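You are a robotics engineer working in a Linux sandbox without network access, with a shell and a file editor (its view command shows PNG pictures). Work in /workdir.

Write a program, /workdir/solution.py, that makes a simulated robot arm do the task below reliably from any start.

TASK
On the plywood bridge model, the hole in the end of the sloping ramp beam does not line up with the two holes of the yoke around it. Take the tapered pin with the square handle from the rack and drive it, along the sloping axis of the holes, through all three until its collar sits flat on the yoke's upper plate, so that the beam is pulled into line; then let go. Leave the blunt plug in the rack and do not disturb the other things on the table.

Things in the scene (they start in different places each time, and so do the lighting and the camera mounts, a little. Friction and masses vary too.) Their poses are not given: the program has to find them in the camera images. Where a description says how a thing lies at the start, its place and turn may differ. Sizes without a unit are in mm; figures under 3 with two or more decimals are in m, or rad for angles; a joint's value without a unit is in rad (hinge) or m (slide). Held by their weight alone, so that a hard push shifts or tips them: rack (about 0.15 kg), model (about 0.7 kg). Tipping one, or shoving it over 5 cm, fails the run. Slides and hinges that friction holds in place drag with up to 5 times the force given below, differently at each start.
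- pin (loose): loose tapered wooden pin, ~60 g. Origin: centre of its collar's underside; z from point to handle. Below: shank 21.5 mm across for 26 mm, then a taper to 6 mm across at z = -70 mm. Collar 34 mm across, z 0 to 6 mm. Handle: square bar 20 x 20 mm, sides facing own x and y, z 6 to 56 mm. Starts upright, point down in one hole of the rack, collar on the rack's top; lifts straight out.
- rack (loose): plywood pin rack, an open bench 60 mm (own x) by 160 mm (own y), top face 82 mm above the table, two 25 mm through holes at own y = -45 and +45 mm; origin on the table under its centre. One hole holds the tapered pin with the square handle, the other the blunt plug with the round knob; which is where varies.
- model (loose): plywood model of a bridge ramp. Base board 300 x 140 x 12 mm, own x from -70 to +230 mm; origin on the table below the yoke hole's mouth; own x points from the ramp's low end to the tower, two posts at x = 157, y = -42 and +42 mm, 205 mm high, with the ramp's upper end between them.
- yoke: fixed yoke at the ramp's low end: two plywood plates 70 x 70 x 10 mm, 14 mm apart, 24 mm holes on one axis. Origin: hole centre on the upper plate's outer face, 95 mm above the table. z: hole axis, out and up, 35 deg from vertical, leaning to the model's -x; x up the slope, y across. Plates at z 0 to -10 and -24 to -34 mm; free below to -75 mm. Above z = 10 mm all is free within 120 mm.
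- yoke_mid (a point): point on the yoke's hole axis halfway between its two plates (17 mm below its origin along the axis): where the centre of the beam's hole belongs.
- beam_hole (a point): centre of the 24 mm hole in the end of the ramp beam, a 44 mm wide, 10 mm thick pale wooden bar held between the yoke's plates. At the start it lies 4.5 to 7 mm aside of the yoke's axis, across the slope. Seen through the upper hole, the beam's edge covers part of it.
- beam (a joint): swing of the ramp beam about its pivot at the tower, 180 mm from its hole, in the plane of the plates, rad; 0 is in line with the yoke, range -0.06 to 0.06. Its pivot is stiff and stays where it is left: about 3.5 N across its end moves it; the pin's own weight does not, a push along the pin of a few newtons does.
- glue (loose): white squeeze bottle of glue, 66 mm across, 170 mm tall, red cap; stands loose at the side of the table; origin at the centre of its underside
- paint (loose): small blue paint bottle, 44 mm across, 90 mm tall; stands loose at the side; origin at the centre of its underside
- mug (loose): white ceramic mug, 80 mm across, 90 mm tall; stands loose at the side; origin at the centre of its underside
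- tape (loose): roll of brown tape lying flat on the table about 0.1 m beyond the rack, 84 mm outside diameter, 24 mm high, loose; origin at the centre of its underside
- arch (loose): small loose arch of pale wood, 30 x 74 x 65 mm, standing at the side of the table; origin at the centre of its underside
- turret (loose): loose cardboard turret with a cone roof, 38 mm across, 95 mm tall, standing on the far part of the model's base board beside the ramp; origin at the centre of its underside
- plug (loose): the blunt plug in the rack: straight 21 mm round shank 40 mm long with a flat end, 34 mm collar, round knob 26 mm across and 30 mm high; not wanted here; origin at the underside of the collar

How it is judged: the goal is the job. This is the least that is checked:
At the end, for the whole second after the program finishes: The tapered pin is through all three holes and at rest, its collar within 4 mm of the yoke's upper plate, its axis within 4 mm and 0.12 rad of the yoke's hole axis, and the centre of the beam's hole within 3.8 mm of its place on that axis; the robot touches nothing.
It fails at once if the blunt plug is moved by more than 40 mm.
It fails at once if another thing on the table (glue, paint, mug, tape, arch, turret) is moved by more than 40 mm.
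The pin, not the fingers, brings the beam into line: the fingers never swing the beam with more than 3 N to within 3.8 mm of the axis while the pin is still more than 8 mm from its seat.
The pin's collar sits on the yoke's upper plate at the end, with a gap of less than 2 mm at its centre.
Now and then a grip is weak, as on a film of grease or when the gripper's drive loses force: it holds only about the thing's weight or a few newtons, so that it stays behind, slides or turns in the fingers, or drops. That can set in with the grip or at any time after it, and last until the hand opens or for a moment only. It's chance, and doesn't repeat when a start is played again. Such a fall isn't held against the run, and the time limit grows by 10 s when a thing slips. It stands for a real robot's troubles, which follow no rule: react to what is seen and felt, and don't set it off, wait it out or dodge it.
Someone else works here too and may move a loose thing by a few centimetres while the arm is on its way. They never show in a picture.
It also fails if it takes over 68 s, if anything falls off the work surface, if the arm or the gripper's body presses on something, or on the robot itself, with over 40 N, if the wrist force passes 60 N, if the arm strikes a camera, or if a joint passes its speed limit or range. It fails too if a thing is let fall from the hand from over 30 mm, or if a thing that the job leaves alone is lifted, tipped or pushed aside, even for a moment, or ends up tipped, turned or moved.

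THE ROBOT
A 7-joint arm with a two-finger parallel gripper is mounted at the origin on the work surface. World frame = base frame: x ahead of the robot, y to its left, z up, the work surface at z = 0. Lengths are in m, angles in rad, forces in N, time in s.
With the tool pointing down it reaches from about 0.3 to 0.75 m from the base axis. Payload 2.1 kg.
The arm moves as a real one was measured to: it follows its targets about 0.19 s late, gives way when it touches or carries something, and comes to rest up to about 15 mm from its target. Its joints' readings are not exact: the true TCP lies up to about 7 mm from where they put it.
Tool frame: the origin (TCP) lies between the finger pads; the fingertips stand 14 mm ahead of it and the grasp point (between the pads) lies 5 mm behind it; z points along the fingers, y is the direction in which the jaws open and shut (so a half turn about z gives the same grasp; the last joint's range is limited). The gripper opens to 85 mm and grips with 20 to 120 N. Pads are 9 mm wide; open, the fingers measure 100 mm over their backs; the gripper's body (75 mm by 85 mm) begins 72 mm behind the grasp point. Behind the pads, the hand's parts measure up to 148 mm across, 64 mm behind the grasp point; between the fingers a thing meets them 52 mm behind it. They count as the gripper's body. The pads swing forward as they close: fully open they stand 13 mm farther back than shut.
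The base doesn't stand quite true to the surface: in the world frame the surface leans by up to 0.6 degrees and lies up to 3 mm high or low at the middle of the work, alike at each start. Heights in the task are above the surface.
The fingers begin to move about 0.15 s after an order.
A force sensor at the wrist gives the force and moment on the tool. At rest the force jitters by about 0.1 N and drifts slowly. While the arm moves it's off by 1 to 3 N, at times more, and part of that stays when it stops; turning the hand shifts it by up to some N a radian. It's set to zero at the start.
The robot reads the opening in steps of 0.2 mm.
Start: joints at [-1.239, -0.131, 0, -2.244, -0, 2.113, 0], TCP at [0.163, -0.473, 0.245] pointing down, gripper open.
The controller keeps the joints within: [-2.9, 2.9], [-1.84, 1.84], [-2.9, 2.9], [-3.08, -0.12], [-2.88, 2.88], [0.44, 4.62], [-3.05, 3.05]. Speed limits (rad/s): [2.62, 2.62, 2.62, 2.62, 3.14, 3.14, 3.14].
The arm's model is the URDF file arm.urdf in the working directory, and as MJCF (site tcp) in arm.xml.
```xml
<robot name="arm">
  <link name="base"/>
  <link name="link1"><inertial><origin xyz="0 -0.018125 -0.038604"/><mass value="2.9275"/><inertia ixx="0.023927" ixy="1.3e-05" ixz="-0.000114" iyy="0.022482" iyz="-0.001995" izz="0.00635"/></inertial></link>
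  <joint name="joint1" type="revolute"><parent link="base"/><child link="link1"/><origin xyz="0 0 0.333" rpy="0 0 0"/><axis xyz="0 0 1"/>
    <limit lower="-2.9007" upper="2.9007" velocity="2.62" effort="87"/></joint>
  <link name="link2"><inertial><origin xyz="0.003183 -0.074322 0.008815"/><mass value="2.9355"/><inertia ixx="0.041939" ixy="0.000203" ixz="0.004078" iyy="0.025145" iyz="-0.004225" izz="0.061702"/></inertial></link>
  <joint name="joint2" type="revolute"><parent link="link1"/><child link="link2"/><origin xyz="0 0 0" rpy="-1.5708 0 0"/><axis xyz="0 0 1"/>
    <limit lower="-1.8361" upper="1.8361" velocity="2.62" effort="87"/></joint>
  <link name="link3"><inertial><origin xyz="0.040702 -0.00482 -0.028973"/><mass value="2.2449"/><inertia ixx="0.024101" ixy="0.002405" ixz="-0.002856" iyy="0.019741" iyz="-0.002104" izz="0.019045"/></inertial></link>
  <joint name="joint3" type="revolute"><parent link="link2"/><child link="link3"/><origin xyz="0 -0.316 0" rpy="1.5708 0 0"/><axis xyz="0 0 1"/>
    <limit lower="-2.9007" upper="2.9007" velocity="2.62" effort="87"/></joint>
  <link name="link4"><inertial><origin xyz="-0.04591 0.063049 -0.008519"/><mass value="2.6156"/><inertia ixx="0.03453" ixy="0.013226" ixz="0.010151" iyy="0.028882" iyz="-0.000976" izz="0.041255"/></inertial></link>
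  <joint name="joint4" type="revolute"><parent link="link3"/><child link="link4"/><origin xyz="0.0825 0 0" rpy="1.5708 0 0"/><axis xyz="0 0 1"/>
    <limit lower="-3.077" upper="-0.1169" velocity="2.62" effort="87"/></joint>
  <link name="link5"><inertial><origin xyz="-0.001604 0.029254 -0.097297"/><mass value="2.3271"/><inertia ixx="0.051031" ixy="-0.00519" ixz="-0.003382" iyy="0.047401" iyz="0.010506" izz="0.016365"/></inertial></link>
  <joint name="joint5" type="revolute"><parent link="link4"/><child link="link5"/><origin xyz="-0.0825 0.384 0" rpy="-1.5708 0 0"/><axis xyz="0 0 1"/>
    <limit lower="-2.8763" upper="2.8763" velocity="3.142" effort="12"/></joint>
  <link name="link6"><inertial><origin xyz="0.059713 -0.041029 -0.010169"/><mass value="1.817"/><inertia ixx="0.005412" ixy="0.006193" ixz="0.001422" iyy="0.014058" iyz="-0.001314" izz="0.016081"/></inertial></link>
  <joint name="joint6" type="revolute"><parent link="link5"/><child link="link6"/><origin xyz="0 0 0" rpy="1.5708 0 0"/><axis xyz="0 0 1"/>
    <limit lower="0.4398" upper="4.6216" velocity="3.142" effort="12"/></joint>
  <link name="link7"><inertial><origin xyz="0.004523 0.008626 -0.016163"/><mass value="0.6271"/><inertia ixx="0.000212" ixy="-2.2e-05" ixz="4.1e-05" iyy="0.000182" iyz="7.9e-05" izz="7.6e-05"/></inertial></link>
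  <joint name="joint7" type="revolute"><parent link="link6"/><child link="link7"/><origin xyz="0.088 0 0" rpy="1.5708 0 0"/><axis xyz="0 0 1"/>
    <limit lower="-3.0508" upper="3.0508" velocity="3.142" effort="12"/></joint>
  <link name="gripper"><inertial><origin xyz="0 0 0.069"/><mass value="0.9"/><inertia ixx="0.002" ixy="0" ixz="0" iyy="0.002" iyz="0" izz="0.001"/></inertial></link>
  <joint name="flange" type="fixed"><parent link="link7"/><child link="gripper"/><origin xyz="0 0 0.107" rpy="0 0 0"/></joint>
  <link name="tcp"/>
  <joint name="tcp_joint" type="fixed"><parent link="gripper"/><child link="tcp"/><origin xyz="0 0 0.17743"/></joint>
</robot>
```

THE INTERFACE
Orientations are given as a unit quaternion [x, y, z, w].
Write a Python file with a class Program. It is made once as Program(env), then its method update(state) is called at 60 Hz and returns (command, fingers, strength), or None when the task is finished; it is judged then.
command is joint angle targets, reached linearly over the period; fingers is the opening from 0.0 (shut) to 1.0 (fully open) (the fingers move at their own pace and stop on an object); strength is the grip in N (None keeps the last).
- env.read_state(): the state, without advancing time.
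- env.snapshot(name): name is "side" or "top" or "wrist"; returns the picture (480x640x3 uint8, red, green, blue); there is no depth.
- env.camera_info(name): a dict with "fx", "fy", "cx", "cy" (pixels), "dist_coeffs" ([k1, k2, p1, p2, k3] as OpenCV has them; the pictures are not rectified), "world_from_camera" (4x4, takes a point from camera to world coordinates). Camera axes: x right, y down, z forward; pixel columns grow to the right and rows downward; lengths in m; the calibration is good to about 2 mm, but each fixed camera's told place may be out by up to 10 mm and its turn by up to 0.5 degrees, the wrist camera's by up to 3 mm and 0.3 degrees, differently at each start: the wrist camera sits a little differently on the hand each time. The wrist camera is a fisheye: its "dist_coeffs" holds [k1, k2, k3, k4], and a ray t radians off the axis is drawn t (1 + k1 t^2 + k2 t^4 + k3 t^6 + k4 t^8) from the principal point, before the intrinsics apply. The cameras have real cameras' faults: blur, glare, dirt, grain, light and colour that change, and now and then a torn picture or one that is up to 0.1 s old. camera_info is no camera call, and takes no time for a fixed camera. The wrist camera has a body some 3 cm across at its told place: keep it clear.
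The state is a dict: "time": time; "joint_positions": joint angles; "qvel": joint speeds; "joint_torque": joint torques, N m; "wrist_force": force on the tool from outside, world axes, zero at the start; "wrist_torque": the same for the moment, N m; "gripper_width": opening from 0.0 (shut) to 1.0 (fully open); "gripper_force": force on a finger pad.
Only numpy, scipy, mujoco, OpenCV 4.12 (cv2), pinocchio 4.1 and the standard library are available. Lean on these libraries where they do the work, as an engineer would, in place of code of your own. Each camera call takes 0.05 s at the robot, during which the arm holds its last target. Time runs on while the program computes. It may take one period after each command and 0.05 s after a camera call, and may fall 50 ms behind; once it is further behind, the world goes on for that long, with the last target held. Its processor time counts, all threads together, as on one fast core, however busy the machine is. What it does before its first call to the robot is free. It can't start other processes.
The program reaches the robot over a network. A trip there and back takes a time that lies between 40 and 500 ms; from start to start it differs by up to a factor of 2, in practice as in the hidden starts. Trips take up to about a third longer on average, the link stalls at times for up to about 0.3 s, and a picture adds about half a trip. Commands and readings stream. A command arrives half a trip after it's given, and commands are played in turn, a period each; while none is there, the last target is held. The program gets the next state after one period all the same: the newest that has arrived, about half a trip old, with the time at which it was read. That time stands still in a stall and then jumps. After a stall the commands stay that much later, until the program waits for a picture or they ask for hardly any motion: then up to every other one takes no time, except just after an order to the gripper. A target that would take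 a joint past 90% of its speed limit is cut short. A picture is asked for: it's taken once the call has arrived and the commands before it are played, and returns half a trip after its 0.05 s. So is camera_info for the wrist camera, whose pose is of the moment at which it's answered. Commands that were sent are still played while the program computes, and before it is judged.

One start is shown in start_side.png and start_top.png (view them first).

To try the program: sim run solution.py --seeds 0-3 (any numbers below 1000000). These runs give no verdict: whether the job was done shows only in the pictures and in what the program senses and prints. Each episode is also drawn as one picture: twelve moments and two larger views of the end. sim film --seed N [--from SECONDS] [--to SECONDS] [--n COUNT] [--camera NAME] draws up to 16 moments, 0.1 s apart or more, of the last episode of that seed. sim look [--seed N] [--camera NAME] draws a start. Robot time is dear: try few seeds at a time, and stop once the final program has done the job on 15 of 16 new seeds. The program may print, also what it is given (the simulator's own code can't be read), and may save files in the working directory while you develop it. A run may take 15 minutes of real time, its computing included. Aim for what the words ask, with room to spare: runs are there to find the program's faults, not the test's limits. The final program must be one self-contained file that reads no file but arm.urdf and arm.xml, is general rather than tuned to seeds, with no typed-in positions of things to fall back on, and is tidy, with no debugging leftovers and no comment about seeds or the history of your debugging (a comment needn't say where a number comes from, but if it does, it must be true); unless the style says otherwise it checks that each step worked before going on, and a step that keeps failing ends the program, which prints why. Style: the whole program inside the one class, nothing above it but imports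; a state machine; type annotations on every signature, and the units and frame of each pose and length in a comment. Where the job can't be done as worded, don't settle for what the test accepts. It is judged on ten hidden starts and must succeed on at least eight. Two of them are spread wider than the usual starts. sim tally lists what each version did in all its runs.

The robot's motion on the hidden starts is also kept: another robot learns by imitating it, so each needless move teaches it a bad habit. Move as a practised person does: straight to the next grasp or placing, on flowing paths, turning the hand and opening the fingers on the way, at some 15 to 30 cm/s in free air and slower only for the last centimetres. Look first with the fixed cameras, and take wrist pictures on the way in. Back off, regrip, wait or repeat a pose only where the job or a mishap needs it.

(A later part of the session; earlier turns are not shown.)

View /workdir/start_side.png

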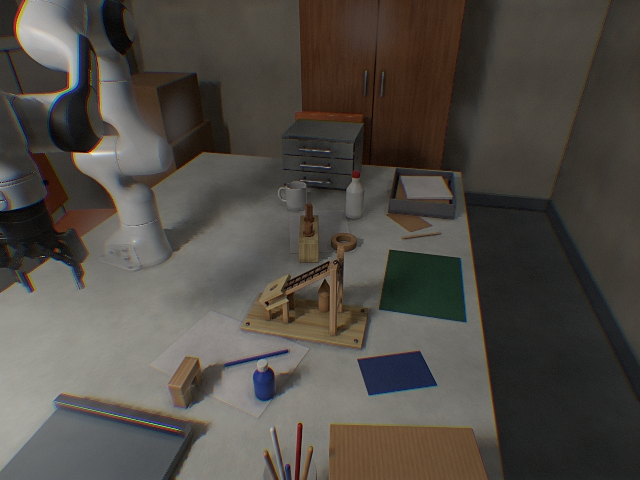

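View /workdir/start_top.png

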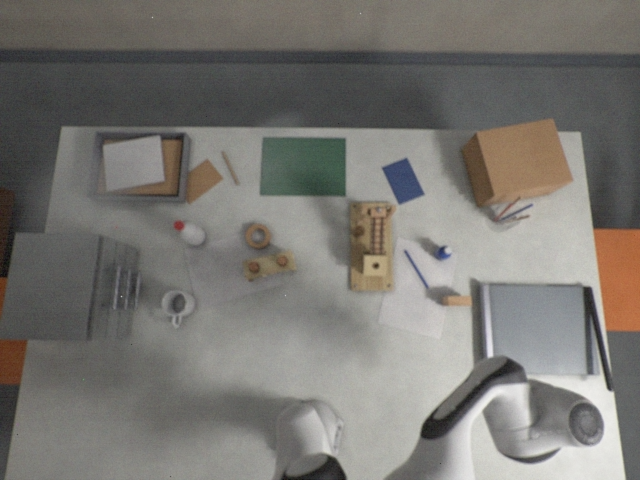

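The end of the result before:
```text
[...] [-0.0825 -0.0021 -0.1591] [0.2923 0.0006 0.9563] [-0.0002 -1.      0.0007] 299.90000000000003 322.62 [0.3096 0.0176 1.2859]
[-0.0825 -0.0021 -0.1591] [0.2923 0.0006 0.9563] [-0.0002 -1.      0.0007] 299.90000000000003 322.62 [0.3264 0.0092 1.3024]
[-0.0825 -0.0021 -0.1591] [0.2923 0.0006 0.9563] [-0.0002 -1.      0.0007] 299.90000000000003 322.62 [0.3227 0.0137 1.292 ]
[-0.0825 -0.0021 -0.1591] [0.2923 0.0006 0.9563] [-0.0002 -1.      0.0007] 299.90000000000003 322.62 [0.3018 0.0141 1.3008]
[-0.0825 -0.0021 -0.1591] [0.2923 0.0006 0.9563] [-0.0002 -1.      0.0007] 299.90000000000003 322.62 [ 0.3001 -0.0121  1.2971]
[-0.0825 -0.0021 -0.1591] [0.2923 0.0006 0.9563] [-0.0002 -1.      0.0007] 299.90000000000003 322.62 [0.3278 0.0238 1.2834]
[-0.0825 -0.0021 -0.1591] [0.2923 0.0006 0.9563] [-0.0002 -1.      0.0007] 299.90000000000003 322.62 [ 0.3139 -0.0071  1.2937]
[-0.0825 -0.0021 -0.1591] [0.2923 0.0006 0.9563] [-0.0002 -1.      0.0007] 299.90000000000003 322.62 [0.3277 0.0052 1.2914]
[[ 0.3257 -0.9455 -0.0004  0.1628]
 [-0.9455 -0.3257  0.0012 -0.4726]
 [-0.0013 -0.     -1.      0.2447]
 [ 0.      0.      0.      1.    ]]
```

```bash
cd /workdir; cat > dev/v0.py <<'E'
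import pickle,glob,numpy as np,cv2
Ds=[pickle.load(open(f,'rb')) for f in sorted(glob.glob('dev/d0/*.pkl'))]
ims=[];ws=[];fs=[]
for D in Ds:
    im=D['top'][0][170:340,170:430]
    ims.append(cv2.resize(im[...,::-1],None,fx=1.5,fy=1.5,interpolation=cv2.INTER_CUBIC))
    f=cv2.GaussianBlur(D['top'][0].astype(np.float32),(0,0),1)+8
    w=np.log(f[...,0]/f[...,2]); w=w[170:340,170:430]; w-=np.median(w)
    ws.append(cv2.resize(np.clip(w*300+50,0,255).astype(np.uint8),None,fx=1.5,fy=1.5))
    fs.append(cv2.resize(D['wrist'][0][290:400,180:470,::-1],None,fx=1.5,fy=1.5))
g=lambda a,n:np.vstack([np.hstack(a[i*n:i*n+n]) for i in range(len(a)//n)])
cv2.imwrite('pics/a.png',g(ims,4));cv2.imwrite('pics/b.png',g(ws,4));cv2.imwrite('pics/c.png',g(fs,4))
E
python dev/v0.py
```

View /workdir/pics/a.png

View /workdir/pics/b.png

View /workdir/pics/c.png

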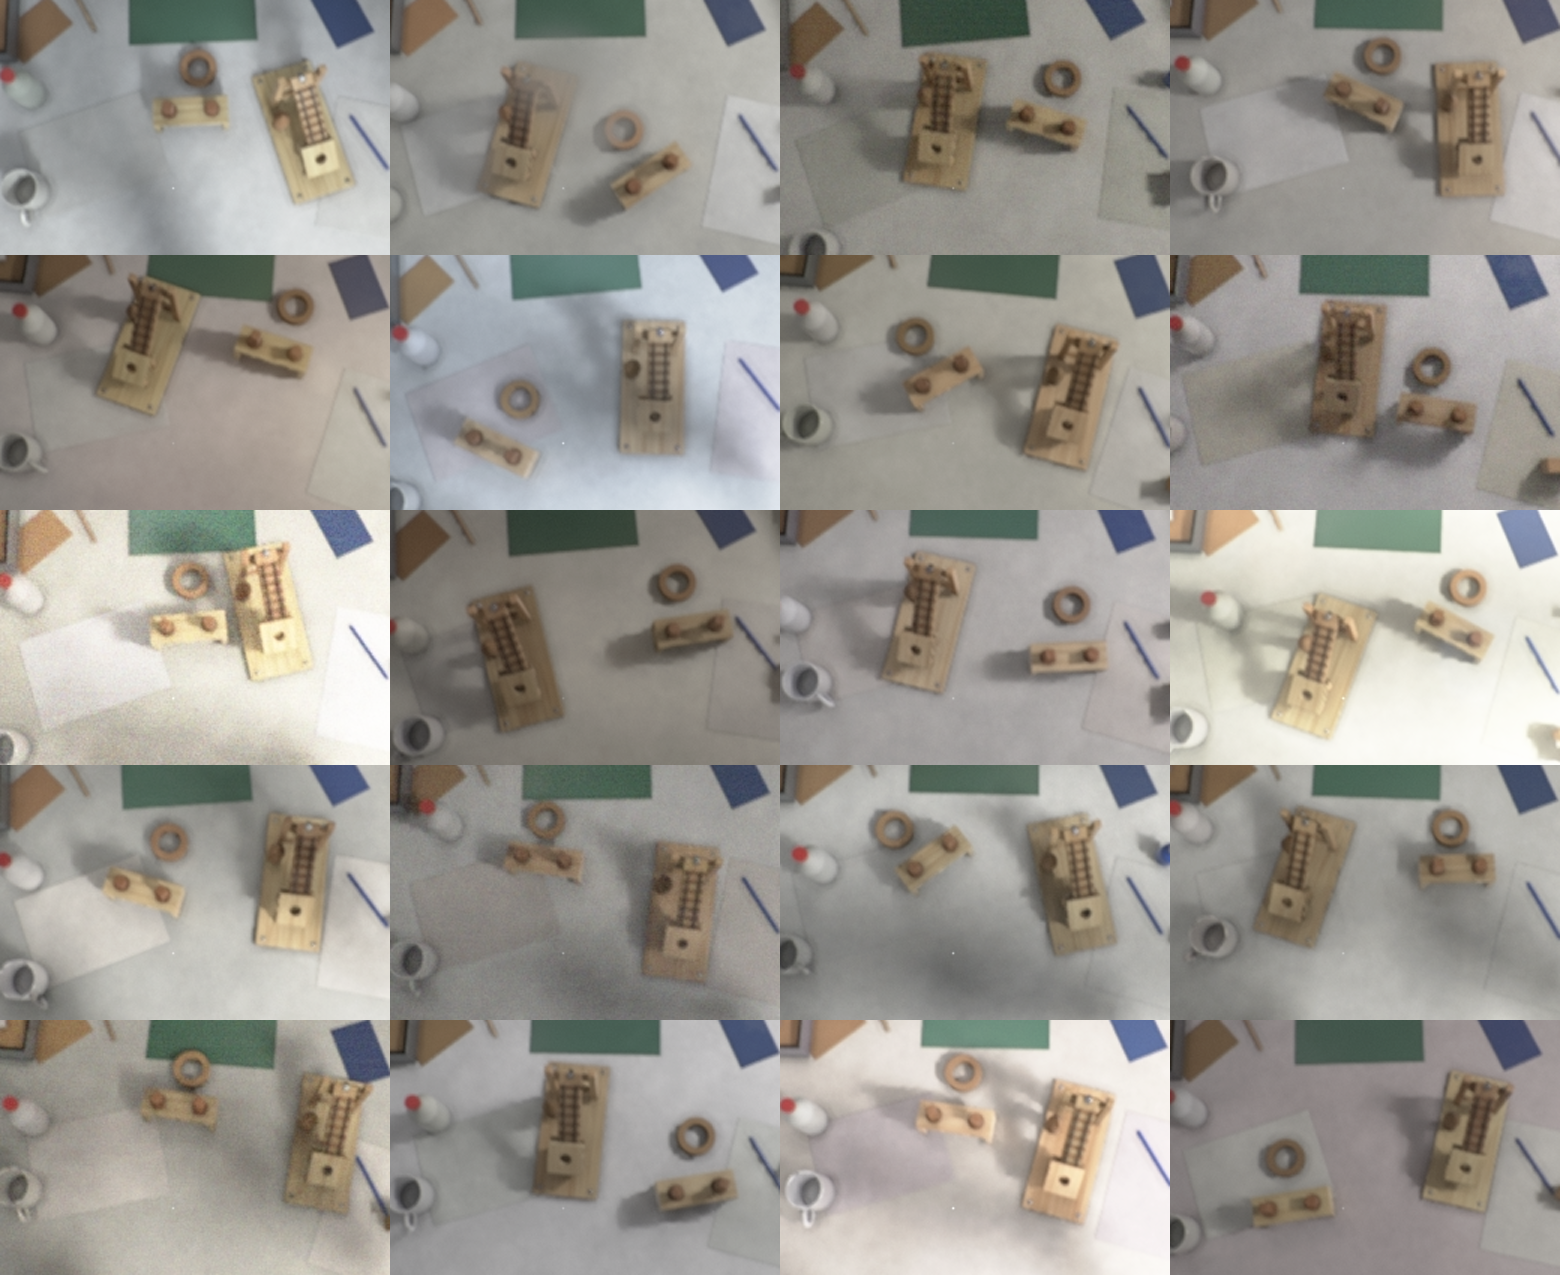

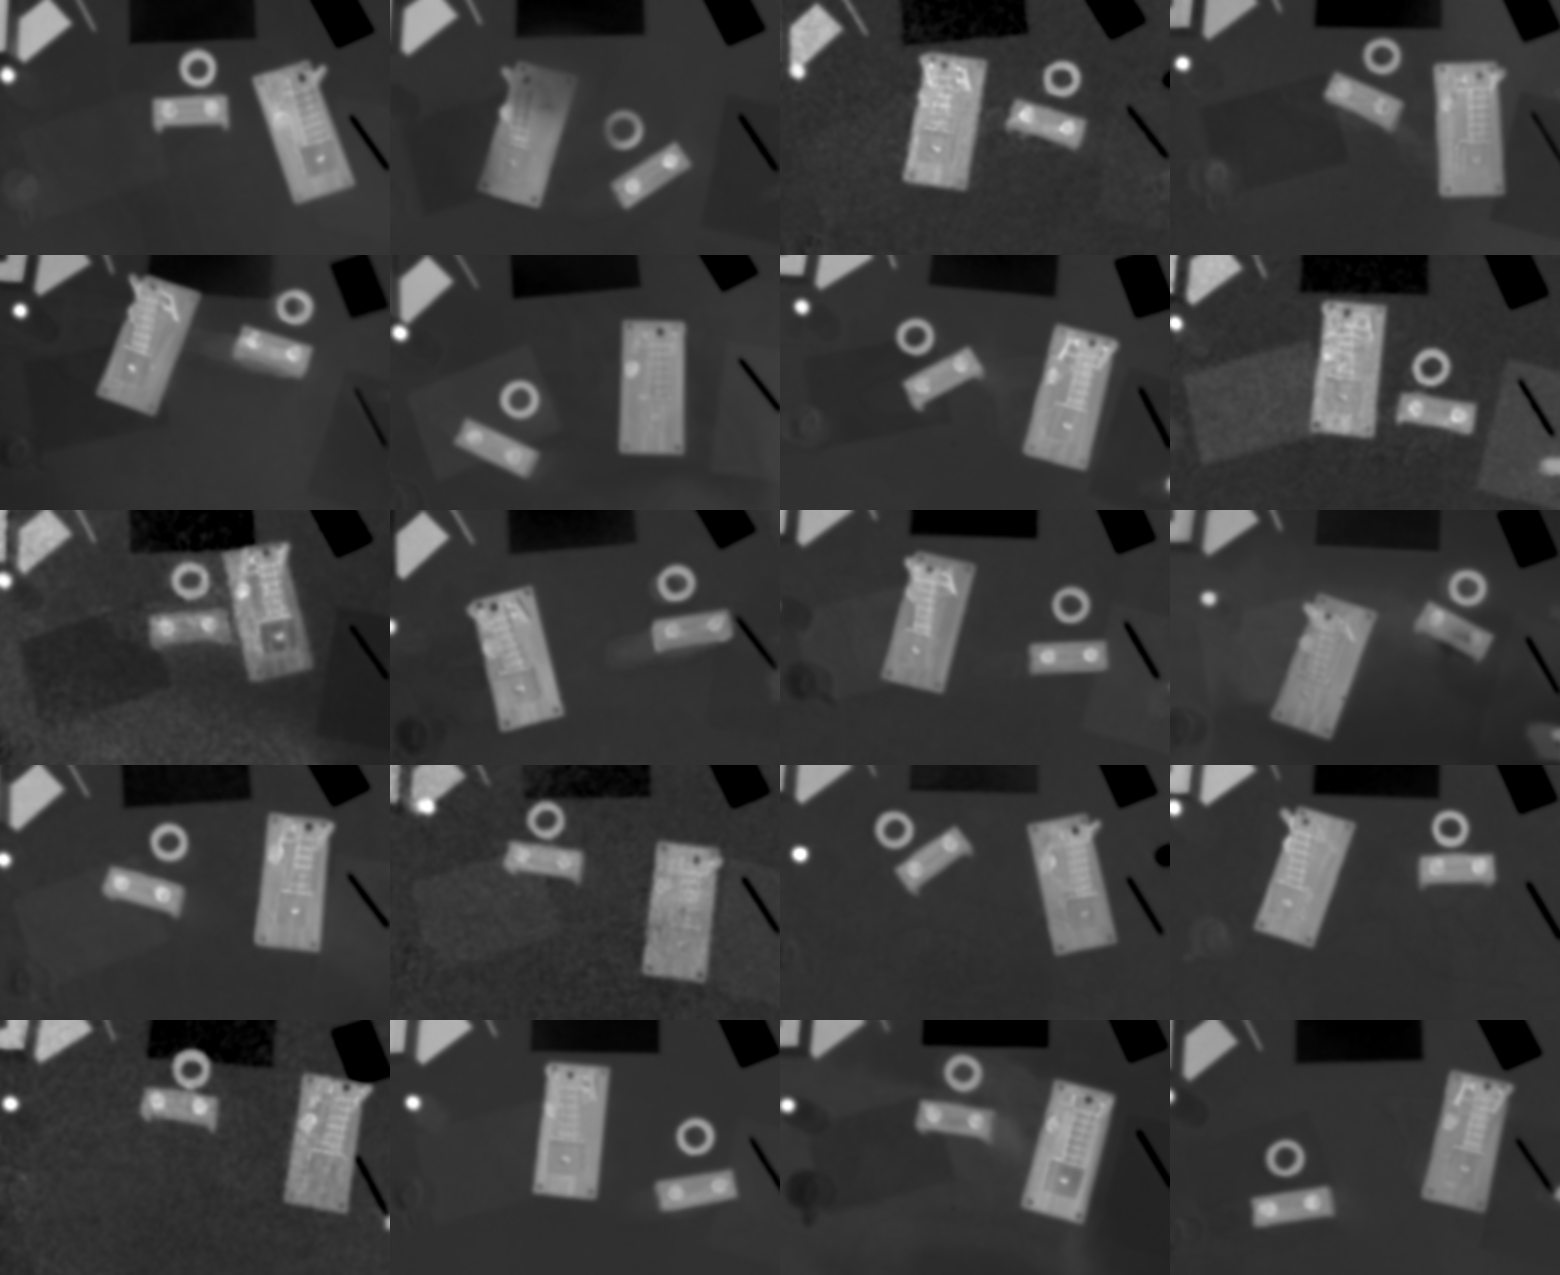

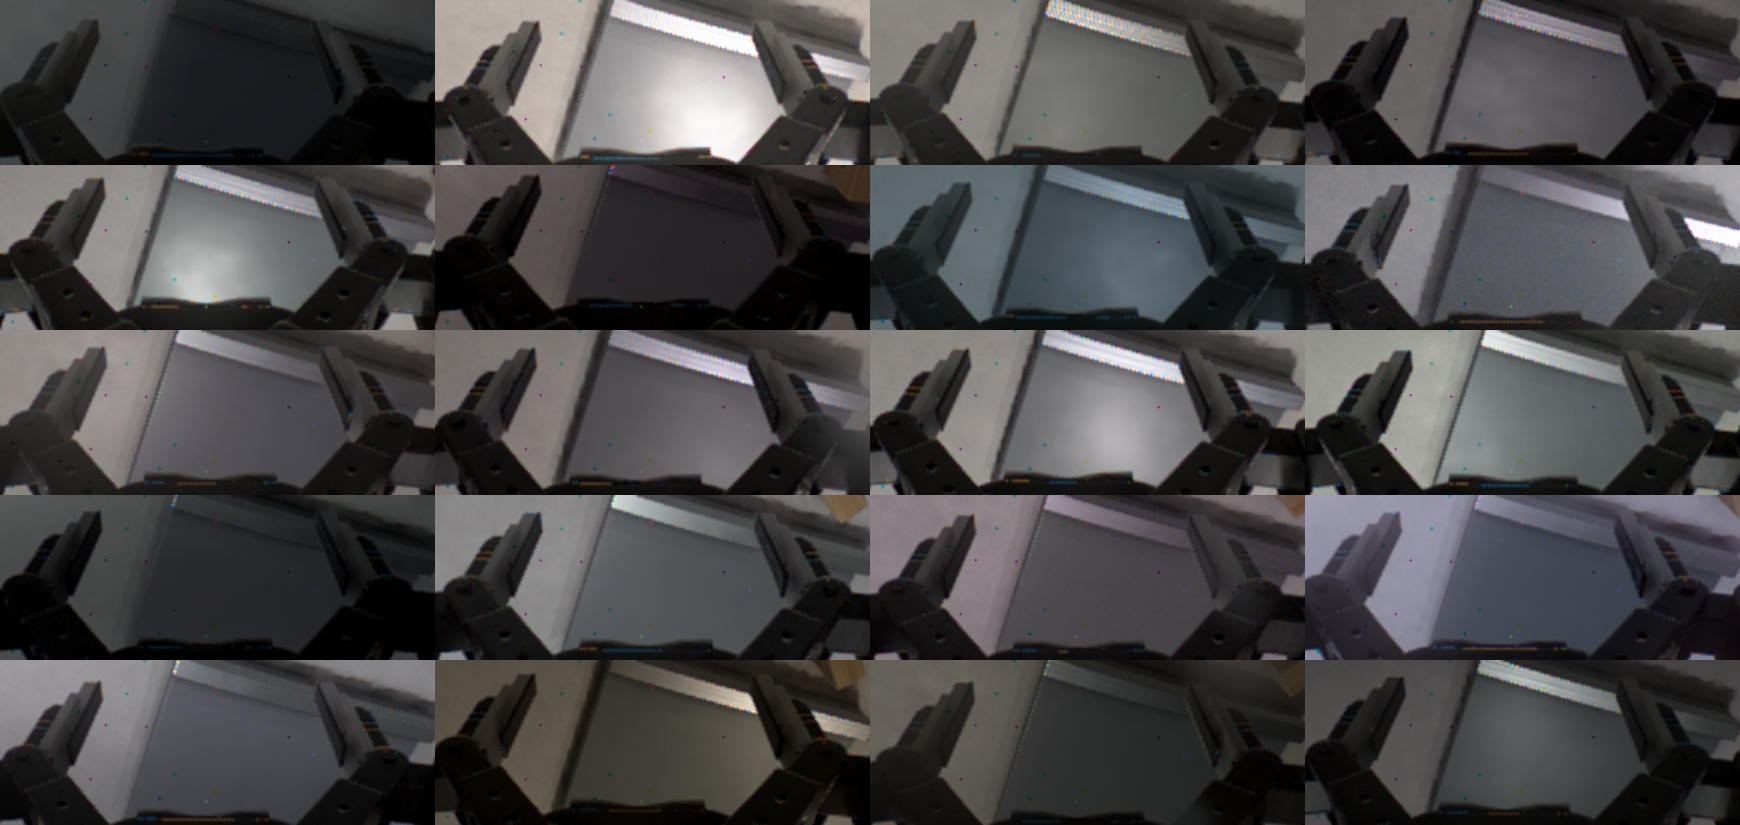

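```bash
cd /workdir; cat > dev/lib.py <<'E'
import numpy as np, cv2, mujoco
from scipy.spatial.transform import Rotation as Rot
def pose(p=(0,0,0),rv=(0,0,0)):
    T=np.eye(4);T[:3,:3]=Rot.from_rotvec(rv).as_matrix();T[:3,3]=p;return T
def proj_fixed(info,P):
    T=np.linalg.inv(info['world_from_camera']);c=P@T[:3,:3].T+T[:3,3]
    K=np.array([[info['fx'],0,info['cx']],[0,info['fy'],info['cy']],[0,0,1]])
    return cv2.projectPoints(c.reshape(-1,1,3),np.zeros(3),np.zeros(3),K,np.asarray(info['dist_coeffs']))[0].reshape(-1,2)
def wood(im):
    f=cv2.GaussianBlur(im.astype(np.float32),(0,0),1)+8
    return np.log(f[...,0]/f[...,2])
def find_rect(im,info,z,size,yaws,mask=None):
    c=0.005; xs=np.arange(0.15,0.95,c); ys=np.arange(-0.55,0.55,c)
    X,Y=np.meshgrid(xs,ys,indexing='ij')
    uv=proj_fixed(info,np.stack([X,Y,0*X+z],-1).reshape(-1,3)).astype(np.float32).reshape(*X.shape,2)
    w=cv2.remap(wood(im),uv,None,cv2.INTER_LINEAR); w=np.clip(w-np.median(w),0,0.35)
    if mask is not None: w[mask(X,Y)]=0
    n=int((np.hypot(*size)/2+0.03)/c); a=np.arange(-n,n+1)*c; A,B=np.meshgrid(a,a,indexing='ij')
    best=(-1,)
    for yaw in yaws:
        u=A*np.cos(yaw)+B*np.sin(yaw);v=-A*np.sin(yaw)+B*np.cos(yaw)
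        d=np.maximum(abs(u)-size[0]/2,abs(v)-size[1]/2)
        ins=np.clip(0.5-d/c,0,1); ring=np.clip(0.5-(d-0.02)/c,0,1)-ins
        s=cv2.filter2D(w,-1,(ins/ins.sum()-ring/ring.sum()).astype(np.float32))
        i=np.unravel_index(s.argmax(),s.shape)
        if s[i]>best[0]: best=(s[i],X[i],Y[i],yaw)
    return best
def survey(im,info):
    s,x,y,a=find_rect(im,info,0.012,(0.3,0.14),np.radians(np.arange(-60,61,3)))
    M=pose((x,y,0),(0,0,a))@pose((-0.08,0,0))
    mk=lambda X,Y:(abs((X-x)*np.cos(a)+(Y-y)*np.sin(a))<0.15)&(abs(-(X-x)*np.sin(a)+(Y-y)*np.cos(a))<0.07)
    s2,x2,y2,a2=find_rect(im,info,0.082,(0.06,0.16),np.radians(np.arange(-90,90,4)),mk)
    return M,pose((x2,y2,0),(0,0,a2)),s,s2
class Arm:
    def __init__(s):
        s.m=mujoco.MjModel.from_xml_path('/workdir/arm.xml');s.d=mujoco.MjData(s.m)
    def fk(s,q):
        s.d.qpos[:]=q;mujoco.mj_kinematics(s.m,s.d)
        T=np.eye(4);T[:3,:3]=s.d.site_xmat[0].reshape(3,3);T[:3,3]=s.d.site_xpos[0];return T
    def jac(s,q):
        s.fk(q);mujoco.mj_comPos(s.m,s.d);J=np.zeros((6,7));mujoco.mj_jacSite(s.m,s.d,J[:3],J[3:],0);return J
    def ik(s,T,q,n=20):
        q=q.copy()
        for _ in range(n):
            C=s.fk(q);e=np.r_[T[:3,3]-C[:3,3],Rot.from_matrix(T[:3,:3]@C[:3,:3].T).as_rotvec()]
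            J=s.jac(q);Ji=J.T@np.linalg.inv(J@J.T+1e-5*np.eye(6))
            z=np.zeros(7);z[2]=-0.05*q[2]
            q+=Ji@e+(np.eye(7)-Ji@J)@z
        return q
DOWN=pose(rv=(np.pi,0,0))
YOKE=pose((0,0,0.095),(0,-np.radians(35),0))
E
cat > dev/t1.py <<'E'
import sys;sys.path.insert(0,'/workdir/dev')
from lib import *
import pickle,glob,time
np.set_printoptions(precision=3,suppress=True,linewidth=150)
arm=Arm()
for f in sorted(glob.glob('dev/d0/*.pkl')):
    D=pickle.load(open(f,'rb'));t=time.process_time();M,R,s,s2=survey(*D['top']);t=time.process_time()-t
    q=D['state']['joint_positions']
    q=arm.ik(pose((.45,0,.25))@DOWN,q,50)
    q=arm.ik(M@YOKE@pose((0,0,0.02))@DOWN,q,50);q2=arm.ik(M@YOKE@pose((0,0,0.16))@DOWN,q,50)
    print(M[:2,3],round(np.degrees(np.arctan2(M[1,0],M[0,0]))),R[:2,3],round(np.degrees(np.arctan2(R[1,0],R[0,0]))),'%.2f %.2f %.2f'%(s,s2,t),q,q2[[1,3]])
E
python dev/t1.py
```

```text
[ 0.438 -0.191] 15 [0.55 0.07] 2 0.25 0.24 0.29 [ -5.713  -4.665   7.796 -10.692  30.484 -29.899  17.322] [ -4.676 -10.647]
[0.81  0.545] 0 [ 0.425 -0.09 ] 30 0.23 0.23 0.15 [ 0.739  1.57  -1.106 -0.137  0.65   2.101  0.73 ] [ 1.416 -0.049]
[0.493 0.136] -15 [ 0.525 -0.105] -22 0.27 0.24 0.14 [-1.16  -0.443  1.515 -2.757 -0.592  3.237  1.325] [-0.572 -2.868]
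[ 0.435 -0.169] 3 [0.56 0.07] -22 0.24 0.23 0.14 [ 0.839 -0.453 -1.317 -2.935  0.452  3.364 -1.091] [-0.811 -3.035]
[0.528 0.191] -15 [0.825 0.48 ] -86 0.24 0.22 0.14 [-1.394 -0.38   1.793 -2.552 -0.787  3.088  1.543] [-0.432 -2.702]
[ 0.431 -0.087] -9 [0.4  0.24] -30 0.25 0.23 0.14 [-0.23  -0.122 -0.044 -3.082 -0.15   3.572  0.038] [-1.181 -3.272]
[ 0.441 -0.137] -9 [0.52  0.125] 34 0.26 0.24 0.14 [-0.365 -0.054 -0.162 -2.984 -0.517  3.558  0.168] [-3.287 -3.2  ]
[0.485 0.079] -3 [ 0.465 -0.115] -10 0.27 0.25 0.14 [ 0.224  0.035  0.238 -2.842  0.823  3.547 -0.352] [-17.785  -4.168]
[ 0.526 -0.123] 9 [0.845 0.49 ] -86 0.20 0.22 0.14 [ 1.421 -0.388 -1.705 -2.723  0.397  3.336 -0.97 ] [-0.545 -2.884]
[0.431 0.177] 9 [0.84  0.485] -86 0.26 0.24 0.14 [ 0.365 -0.013  0.361 -2.916  0.835  3.566 -0.304] [-6.365 -4.583]
[0.8   0.545] 0 [ 0.46 -0.16] 6 0.23 0.22 0.14 [-78.558  11.926 -35.326  43.131 -18.528  22.925 -17.994] [19.741 30.452]
[0.378 0.171] -15 [0.82 0.49] -86 0.21 0.21 0.14 [-50.831  21.074   4.908  20.933   0.379  13.764  32.734] [19.973 20.89 ]
[ 0.467 -0.148] -12 [0.535 0.155] -22 0.26 0.24 0.15 [-0.378 -0.005 -0.079 -2.916 -0.377  3.532  0.146] [-0.837 -3.109]
[ 0.411 -0.137] -9 [0.59  0.145] -10 0.24 0.23 0.15 [-0.332 -0.116 -0.259 -3.067 -0.542  3.573  0.123] [-1.217 -3.266]
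[ 0.457 -0.182] 12 [0.565 0.14 ] 38 0.24 0.24 0.14 [ 18.143 -10.314 -12.693 -11.192 -15.165  -7.624  -3.693] [-10.603 -11.143]
[0.473 0.226] -15 [ 0.56  -0.125] 2 0.26 0.24 0.14 [-4.191  0.365  4.74  -2.631 -0.809  3.008  1.673] [ 0.968 -2.63 ]
[ 0.495 -0.227] -6 [0.825 0.48 ] -86 0.24 0.22 0.15 [ 1.295 -0.356 -1.757 -2.721  0.386  3.373 -0.873] [-0.556 -2.91 ]
[0.47  0.109] -3 [ 0.415 -0.155] 10 0.27 0.23 0.15 [-1.062 -0.251  1.479 -2.932  0.155  3.451  0.375] [4.711 9.822]
[ 0.428 -0.114] -15 [0.83 0.49] -86 0.26 0.23 0.14 [-0.268 -0.117  0.007 -3.076 -0.     3.569  0.001] [-1.155 -3.268]
[ 0.483 -0.154] -15 [0.415 0.2  ] 6 0.24 0.24 0.14 [-0.35   0.022 -0.031 -2.877 -0.191  3.513  0.081] [-0.731 -3.082]
```

```bash
cd /workdir; sed -i 's|        i=np.unravel_index(s.argmax(),s.shape)|        s[np.hypot(X,Y)>0.78]=-1\n        i=np.unravel_index(s.argmax(),s.shape)|' dev/lib.py
cat > dev/t1.py <<'E'
import sys;sys.path.insert(0,'/workdir/dev')
from lib import *
import pickle,glob,time
np.set_printoptions(precision=2,suppress=True,linewidth=170)
arm=Arm()
def grip(al): return pose((0,0,0.029))@DOWN@pose(rv=(0,al,0))@pose((0,0,0.005))
for f in sorted(glob.glob('dev/d0/*.pkl')):
    D=pickle.load(open(f,'rb'));t=time.process_time();M,R,s,s2=survey(*D['top']);t=time.process_time()-t
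    q0=np.array([0,0,0,-2.3,0,2.3,2.5])
    roll=np.arctan2(M[1,3],M[0,3])-np.arctan2(M[1,0],M[0,0])-2.6
    G=pose(rv=(0,0,roll))@grip(np.radians(30))
    q=arm.ik(M@YOKE@G,q0,50);q2=arm.ik(M@YOKE@pose((0,0,0.1))@G,q,50)
    q3=arm.ik(pose(R[:3,3]+[0,0,.082],(0,0,np.arctan2(R[1,3],R[0,3])-2.6))@grip(np.radians(30)),q0,50)
    print(M[:2,3],round(np.degrees(np.arctan2(M[1,0],M[0,0]))),R[:2,3],round(np.degrees(np.arctan2(R[1,0],R[0,0]))),'%.2f %.2f'%(s,s2),q2,q[[3,6]],q3)
print(M@YOKE@G)
E
python dev/t1.py
```

```text
[ 0.44 -0.19] 15 [0.55 0.07] 2 0.25 0.24 [-0.53 -0.31 -0.04 -2.57  0.13  2.27  2.34] [-2.52  2.37] [ 0.19  0.58  0.05 -1.62 -0.24  1.71  2.8 ]
[0.45 0.19] -15 [ 0.43 -0.09] 30 0.18 0.23 [ 0.76 -0.08  0.05 -2.37 -0.6   1.93  3.49] [-2.32  3.55] [-0.08  0.25 -0.01 -2.14 -0.22  1.9   2.84]
[0.49 0.14] -15 [ 0.53 -0.1 ] -22 0.27 0.24 [ 0.58 -0.1   0.04 -2.39 -0.6   2.03  3.44] [-2.31  3.51] [-0.09  0.52 -0.   -1.72 -0.22  1.75  2.8 ]
[ 0.44 -0.17] 3 [0.56 0.07] -22 0.24 0.23 [-0.41 -0.45 -0.03 -2.72 -0.03  2.38  2.57] [-2.64  2.64] [ 0.19  0.61  0.05 -1.57 -0.24  1.69  2.8 ]
[0.53 0.19] -15 [ 0.6 -0.1] -14 0.24 0.21 [ 0.65  0.08  0.04 -2.18 -0.62  1.96  3.42] [-2.1   3.47] [-0.08  0.74  0.   -1.34 -0.22  1.6   2.76]
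[ 0.43 -0.09] -9 [0.4  0.24] -30 0.25 0.23 [-0.08 -0.58  0.01 -2.84 -0.35  2.34  3.03] [-2.73  3.18] [ 0.56  0.33  0.1  -2.01 -0.25  1.85  2.85]
[ 0.44 -0.14] -9 [0.52 0.13] 34 0.26 0.24 [-0.24 -0.51 -0.01 -2.78 -0.28  2.39  2.91] [-2.68  3.05] [ 0.29  0.52  0.06 -1.72 -0.24  1.75  2.82]
[0.49 0.08] -3 [ 0.47 -0.11] -10 0.27 0.25 [ 0.36 -0.32  0.04 -2.62 -0.52  2.26  3.28] [-2.51  3.4 ] [-0.12  0.37 -0.01 -1.96 -0.21  1.84  2.82]
[ 0.53 -0.12] 9 [0.56 0.07] 2 0.20 0.18 [-0.26 -0.23 -0.02 -2.52 -0.05  2.41  2.61] [-2.41  2.68] [ 0.19  0.61  0.05 -1.57 -0.24  1.69  2.8 ]
[0.43 0.18] 9 [ 0.52 -0.19] 2 0.26 0.21 [ 0.58 -0.4   0.07 -2.68 -0.51  2.24  3.29] [-2.58  3.42] [-0.22  0.57 -0.03 -1.63 -0.2   1.72  2.78]
[0.46 0.16] -12 [ 0.46 -0.16] 6 0.23 0.22 [ 0.66 -0.15  0.05 -2.44 -0.6   2.02  3.46] [-2.37  3.53] [-0.2   0.39 -0.03 -1.93 -0.21  1.83  2.81]
[0.38 0.17] -15 [ 0.54 -0.12] -26 0.21 0.18 [ 0.85 -0.25  0.06 -2.55 -0.56  1.9   3.54] [-2.53  3.6 ] [-0.12  0.56 -0.01 -1.65 -0.21  1.72  2.79]
[ 0.47 -0.15] -12 [0.54 0.16] -22 0.26 0.24 [-0.23 -0.41 -0.   -2.7  -0.32  2.4   2.97] [-2.59  3.1 ] [ 0.33  0.58  0.07 -1.61 -0.25  1.7   2.81]
[ 0.41 -0.14] -9 [0.59 0.15] -10 0.24 0.23 [-0.26 -0.62 -0.01 -2.86 -0.25  2.36  2.88] [-2.77  3.02] [ 0.29  0.76  0.06 -1.32 -0.25  1.59  2.78]
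[ 0.46 -0.18] 12 [0.57 0.14] 38 0.24 0.24 [-0.47 -0.31 -0.04 -2.58  0.09  2.32  2.41] [-2.51  2.45] [ 0.29  0.66  0.07 -1.47 -0.25  1.65  2.79]
[0.47 0.23] -15 [ 0.56 -0.12] 2 0.26 0.24 [ 0.79  0.05  0.05 -2.23 -0.61  1.89  3.46] [-2.17  3.51] [-0.11  0.64 -0.01 -1.52 -0.21  1.68  2.77]
[ 0.5  -0.23] -6 [0.61 0.09] -6 0.24 0.22 [-0.43 -0.22 -0.02 -2.52 -0.11  2.42  2.69] [-2.41  2.75] [ 0.21  0.77  0.05 -1.29 -0.25  1.58  2.77]
[0.47 0.11] -3 [ 0.42 -0.15] 10 0.27 0.23 [ 0.45 -0.32  0.05 -2.62 -0.54  2.21  3.33] [-2.51  3.44] [-0.21  0.27 -0.03 -2.1  -0.21  1.89  2.83]
[ 0.43 -0.11] -15 [0.56 0.11] -6 0.26 0.21 [-0.12 -0.56  0.01 -2.82 -0.38  2.33  3.09] [-2.72  3.24] [ 0.25  0.61  0.06 -1.56 -0.25  1.69  2.8 ]
[ 0.48 -0.15] -15 [0.42 0.2 ] 6 0.24 0.24 [-0.21 -0.35 -0.   -2.65 -0.37  2.39  3.03] [-2.53  3.15] [ 0.48  0.32  0.08 -2.03 -0.24  1.86  2.85]
[[-0.99 -0.15  0.07  0.47]
 [-0.16  0.95 -0.26 -0.15]
 [-0.03 -0.27 -0.96  0.11]
 [ 0.    0.    0.    1.  ]]
```

```bash
mkdir -p /workdir/dev/d1; cd /workdir; cat > dev/explore.py <<'E'
import sys;sys.path.insert(0,'/workdir/dev')
from lib import *
import pickle,time
def grip(al): return pose((0,0,0.029))@DOWN@pose(rv=(0,al,0))@pose((0,0,0.005))
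class Program:
    def __init__(s,env):
        s.env=env;s.arm=Arm();s.g=s.run();s.log=[];s.pics=[];s.f=1.0
    def update(s,st):
        s.st=st
        try: q=next(s.g)
        except StopIteration:
            pickle.dump((s.log,s.pics),open(f'/workdir/dev/d1/{time.time():.0f}.pkl','wb'));return None
        s.log.append((st,q.copy(),s.f));return q,s.f,None
    def snap(s,n='wrist'):
        a=s.env.read_state();im=s.env.snapshot(n);b=s.env.read_state();s.pics.append((n,im,a,b,s.env.camera_info(n),len(s.log)))
    def go(s,T,dur,hold=0.5):
        q1=s.arm.ik(T,s.q,40);q0=s.q;n=int(dur*60)
        print(np.round(q1,2))
        for i in range(1,n+1):
            u=i/n;s.q=q0+(q1-q0)*(u**3*(10-15*u+6*u*u));yield s.q
        for i in range(int(hold*60)): yield s.q
    def run(s):
        s.q=s.st['joint_positions'].copy();s.snap('top');s.snap()
        M,R,_,_=survey(s.pics[0][1],s.pics[0][4]);az=np.arctan2(R[1,3],R[0,3])
        q0=s.q;q1=s.arm.ik(pose(R[:3,3]+[0,0,.24],(0,0,az-2.0))@grip(np.radians(20)),np.array([0,0,0,-2.3,0,2.3,2.0]),40)
        for i in range(1,181):
            u=i/180;s.q=q0+(q1-q0)*(u**3*(10-15*u+6*u*u));yield s.q
        for i in range(40): yield s.q
        s.snap();s.f=0.6
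        yield from s.go(pose(R[:3,3]+[0,0,.17],(0,0,az-2.5))@grip(np.radians(30)),1.0,0.7);s.snap()
        yield from s.go(pose((R@[0,-.045,.145,1])[:3],(0,0,az-2.5))@grip(np.radians(30)),1.0,0.7);s.snap()
        yield from s.go(pose((R@[0,.045,.145,1])[:3],(0,0,az-2.5))@grip(np.radians(30)),1.0,0.7);s.snap()
        yield from s.go(pose(R[:3,3]+[-.05,0,.22],(0,0,az-2.5))@grip(np.radians(30)),1.0,0.1);s.f=20/85
        roll=np.arctan2(M[1,3],M[0,3])-np.arctan2(M[1,0],M[0,0])-2.0
        G=pose(rv=(0,0,roll))@grip(np.radians(30))
        yield from s.go(M@YOKE@pose((0,0,.13))@G,2.0,0.7);s.snap()
        yield from s.go(M@YOKE@pose((0,0,.085))@G,0.8,0.7);s.snap()
        for d in [(0,.002),(0,.004),(0,.008),(0,.004),(0,0),(0,-.004),(.004,-.004),(.008,-.004),(0,0)]:
            yield from s.go(M@YOKE@pose((*d,.085))@G,0.2,0.6)
        s.snap()
        yield from s.go(M@YOKE@pose((0,0,.02))@G,2.0,0.7);s.snap();s.snap('side');s.snap('top')
E
sim run dev/explore.py --seeds 3; ls pics | grep -v -E "top_|side_|look_"; cat > dev/v1.py <<'E'
import pickle,glob,numpy as np,cv2
log,pics=pickle.load(open(sorted(glob.glob('dev/d1/*.pkl'))[-1],'rb'))
a=[p[1][...,::-1] for p in pics[2:]]
while len(a)%3: a.append(a[0]*0)
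cv2.imwrite('pics/a.png',np.vstack([np.hstack(a[i:i+3]) for i in range(0,len(a),3)]))
for p in pics: print(p[0],p[2]['time'],p[3]['time'])
E
python dev/v1.py
```

View /workdir/pics/a.png

```text
seed 3: ran (29.94 s, 0.18 s of it while the program computed)
  peaks (forces smoothed over 0.04 s; joint_speed as a share of its limit): {'wrist_N': 1.29, 'joint_speed': 0.44}
  printed:
    [ 0.24  0.49  0.01 -1.53 -0.25  1.56  2.68]
    [ 0.19  0.43 -0.   -1.69 -0.28  1.67  2.65]
    [ 0.29  0.61  0.01 -1.4  -0.23  1.54  2.73]
    [ 0.27  0.29  0.   -1.7  -0.24  1.52  2.69]
    [-0.1  -0.72 -0.3  -2.89 -0.66  2.41  2.57]
    [-0.25 -0.51 -0.14 -2.88 -0.6   2.61  2.58]
    [-0.31 -0.51 -0.07 -2.88 -0.55  2.63  2.55]
    [-0.33 -0.52 -0.03 -2.89 -0.52  2.63  2.53]
    [-0.34 -0.52 -0.01 -2.89 -0.5   2.63  2.53]
    [-0.35 -0.52 -0.01 -2.89 -0.5   2.64  2.52]
    [-0.37 -0.51 -0.01 -2.89 -0.49  2.64  2.51]
    [-0.38 -0.51 -0.01 -2.88 -0.49  2.65  2.49]
    [-0.38 -0.5  -0.   -2.87 -0.48  2.64  2.49]
    [-0.37 -0.49 -0.   -2.86 -0.48  2.64  2.49]
    [-0.37 -0.51  0.   -2.89 -0.48  2.65  2.5 ]
    [-0.43 -0.24  0.05 -2.8  -0.7   2.81  2.73]
seed 3 drawn, picture: /workdir/pics/film_21_3.png
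1 run
a.png
b.png
c.png
film_21_3.png
m_side.png
m_top.png
top 0.0 0.1833
wrist 0.1833 0.4333
wrist 4.425 4.6833
wrist 6.5417 6.8
wrist 8.65 8.9167
wrist 10.7667 11.025
wrist 15.05 15.3
wrist 16.95 17.2083
wrist 24.55 24.8083
wrist 27.65 27.8917
side 28.05 28.3083
top 28.3083 28.5667
```

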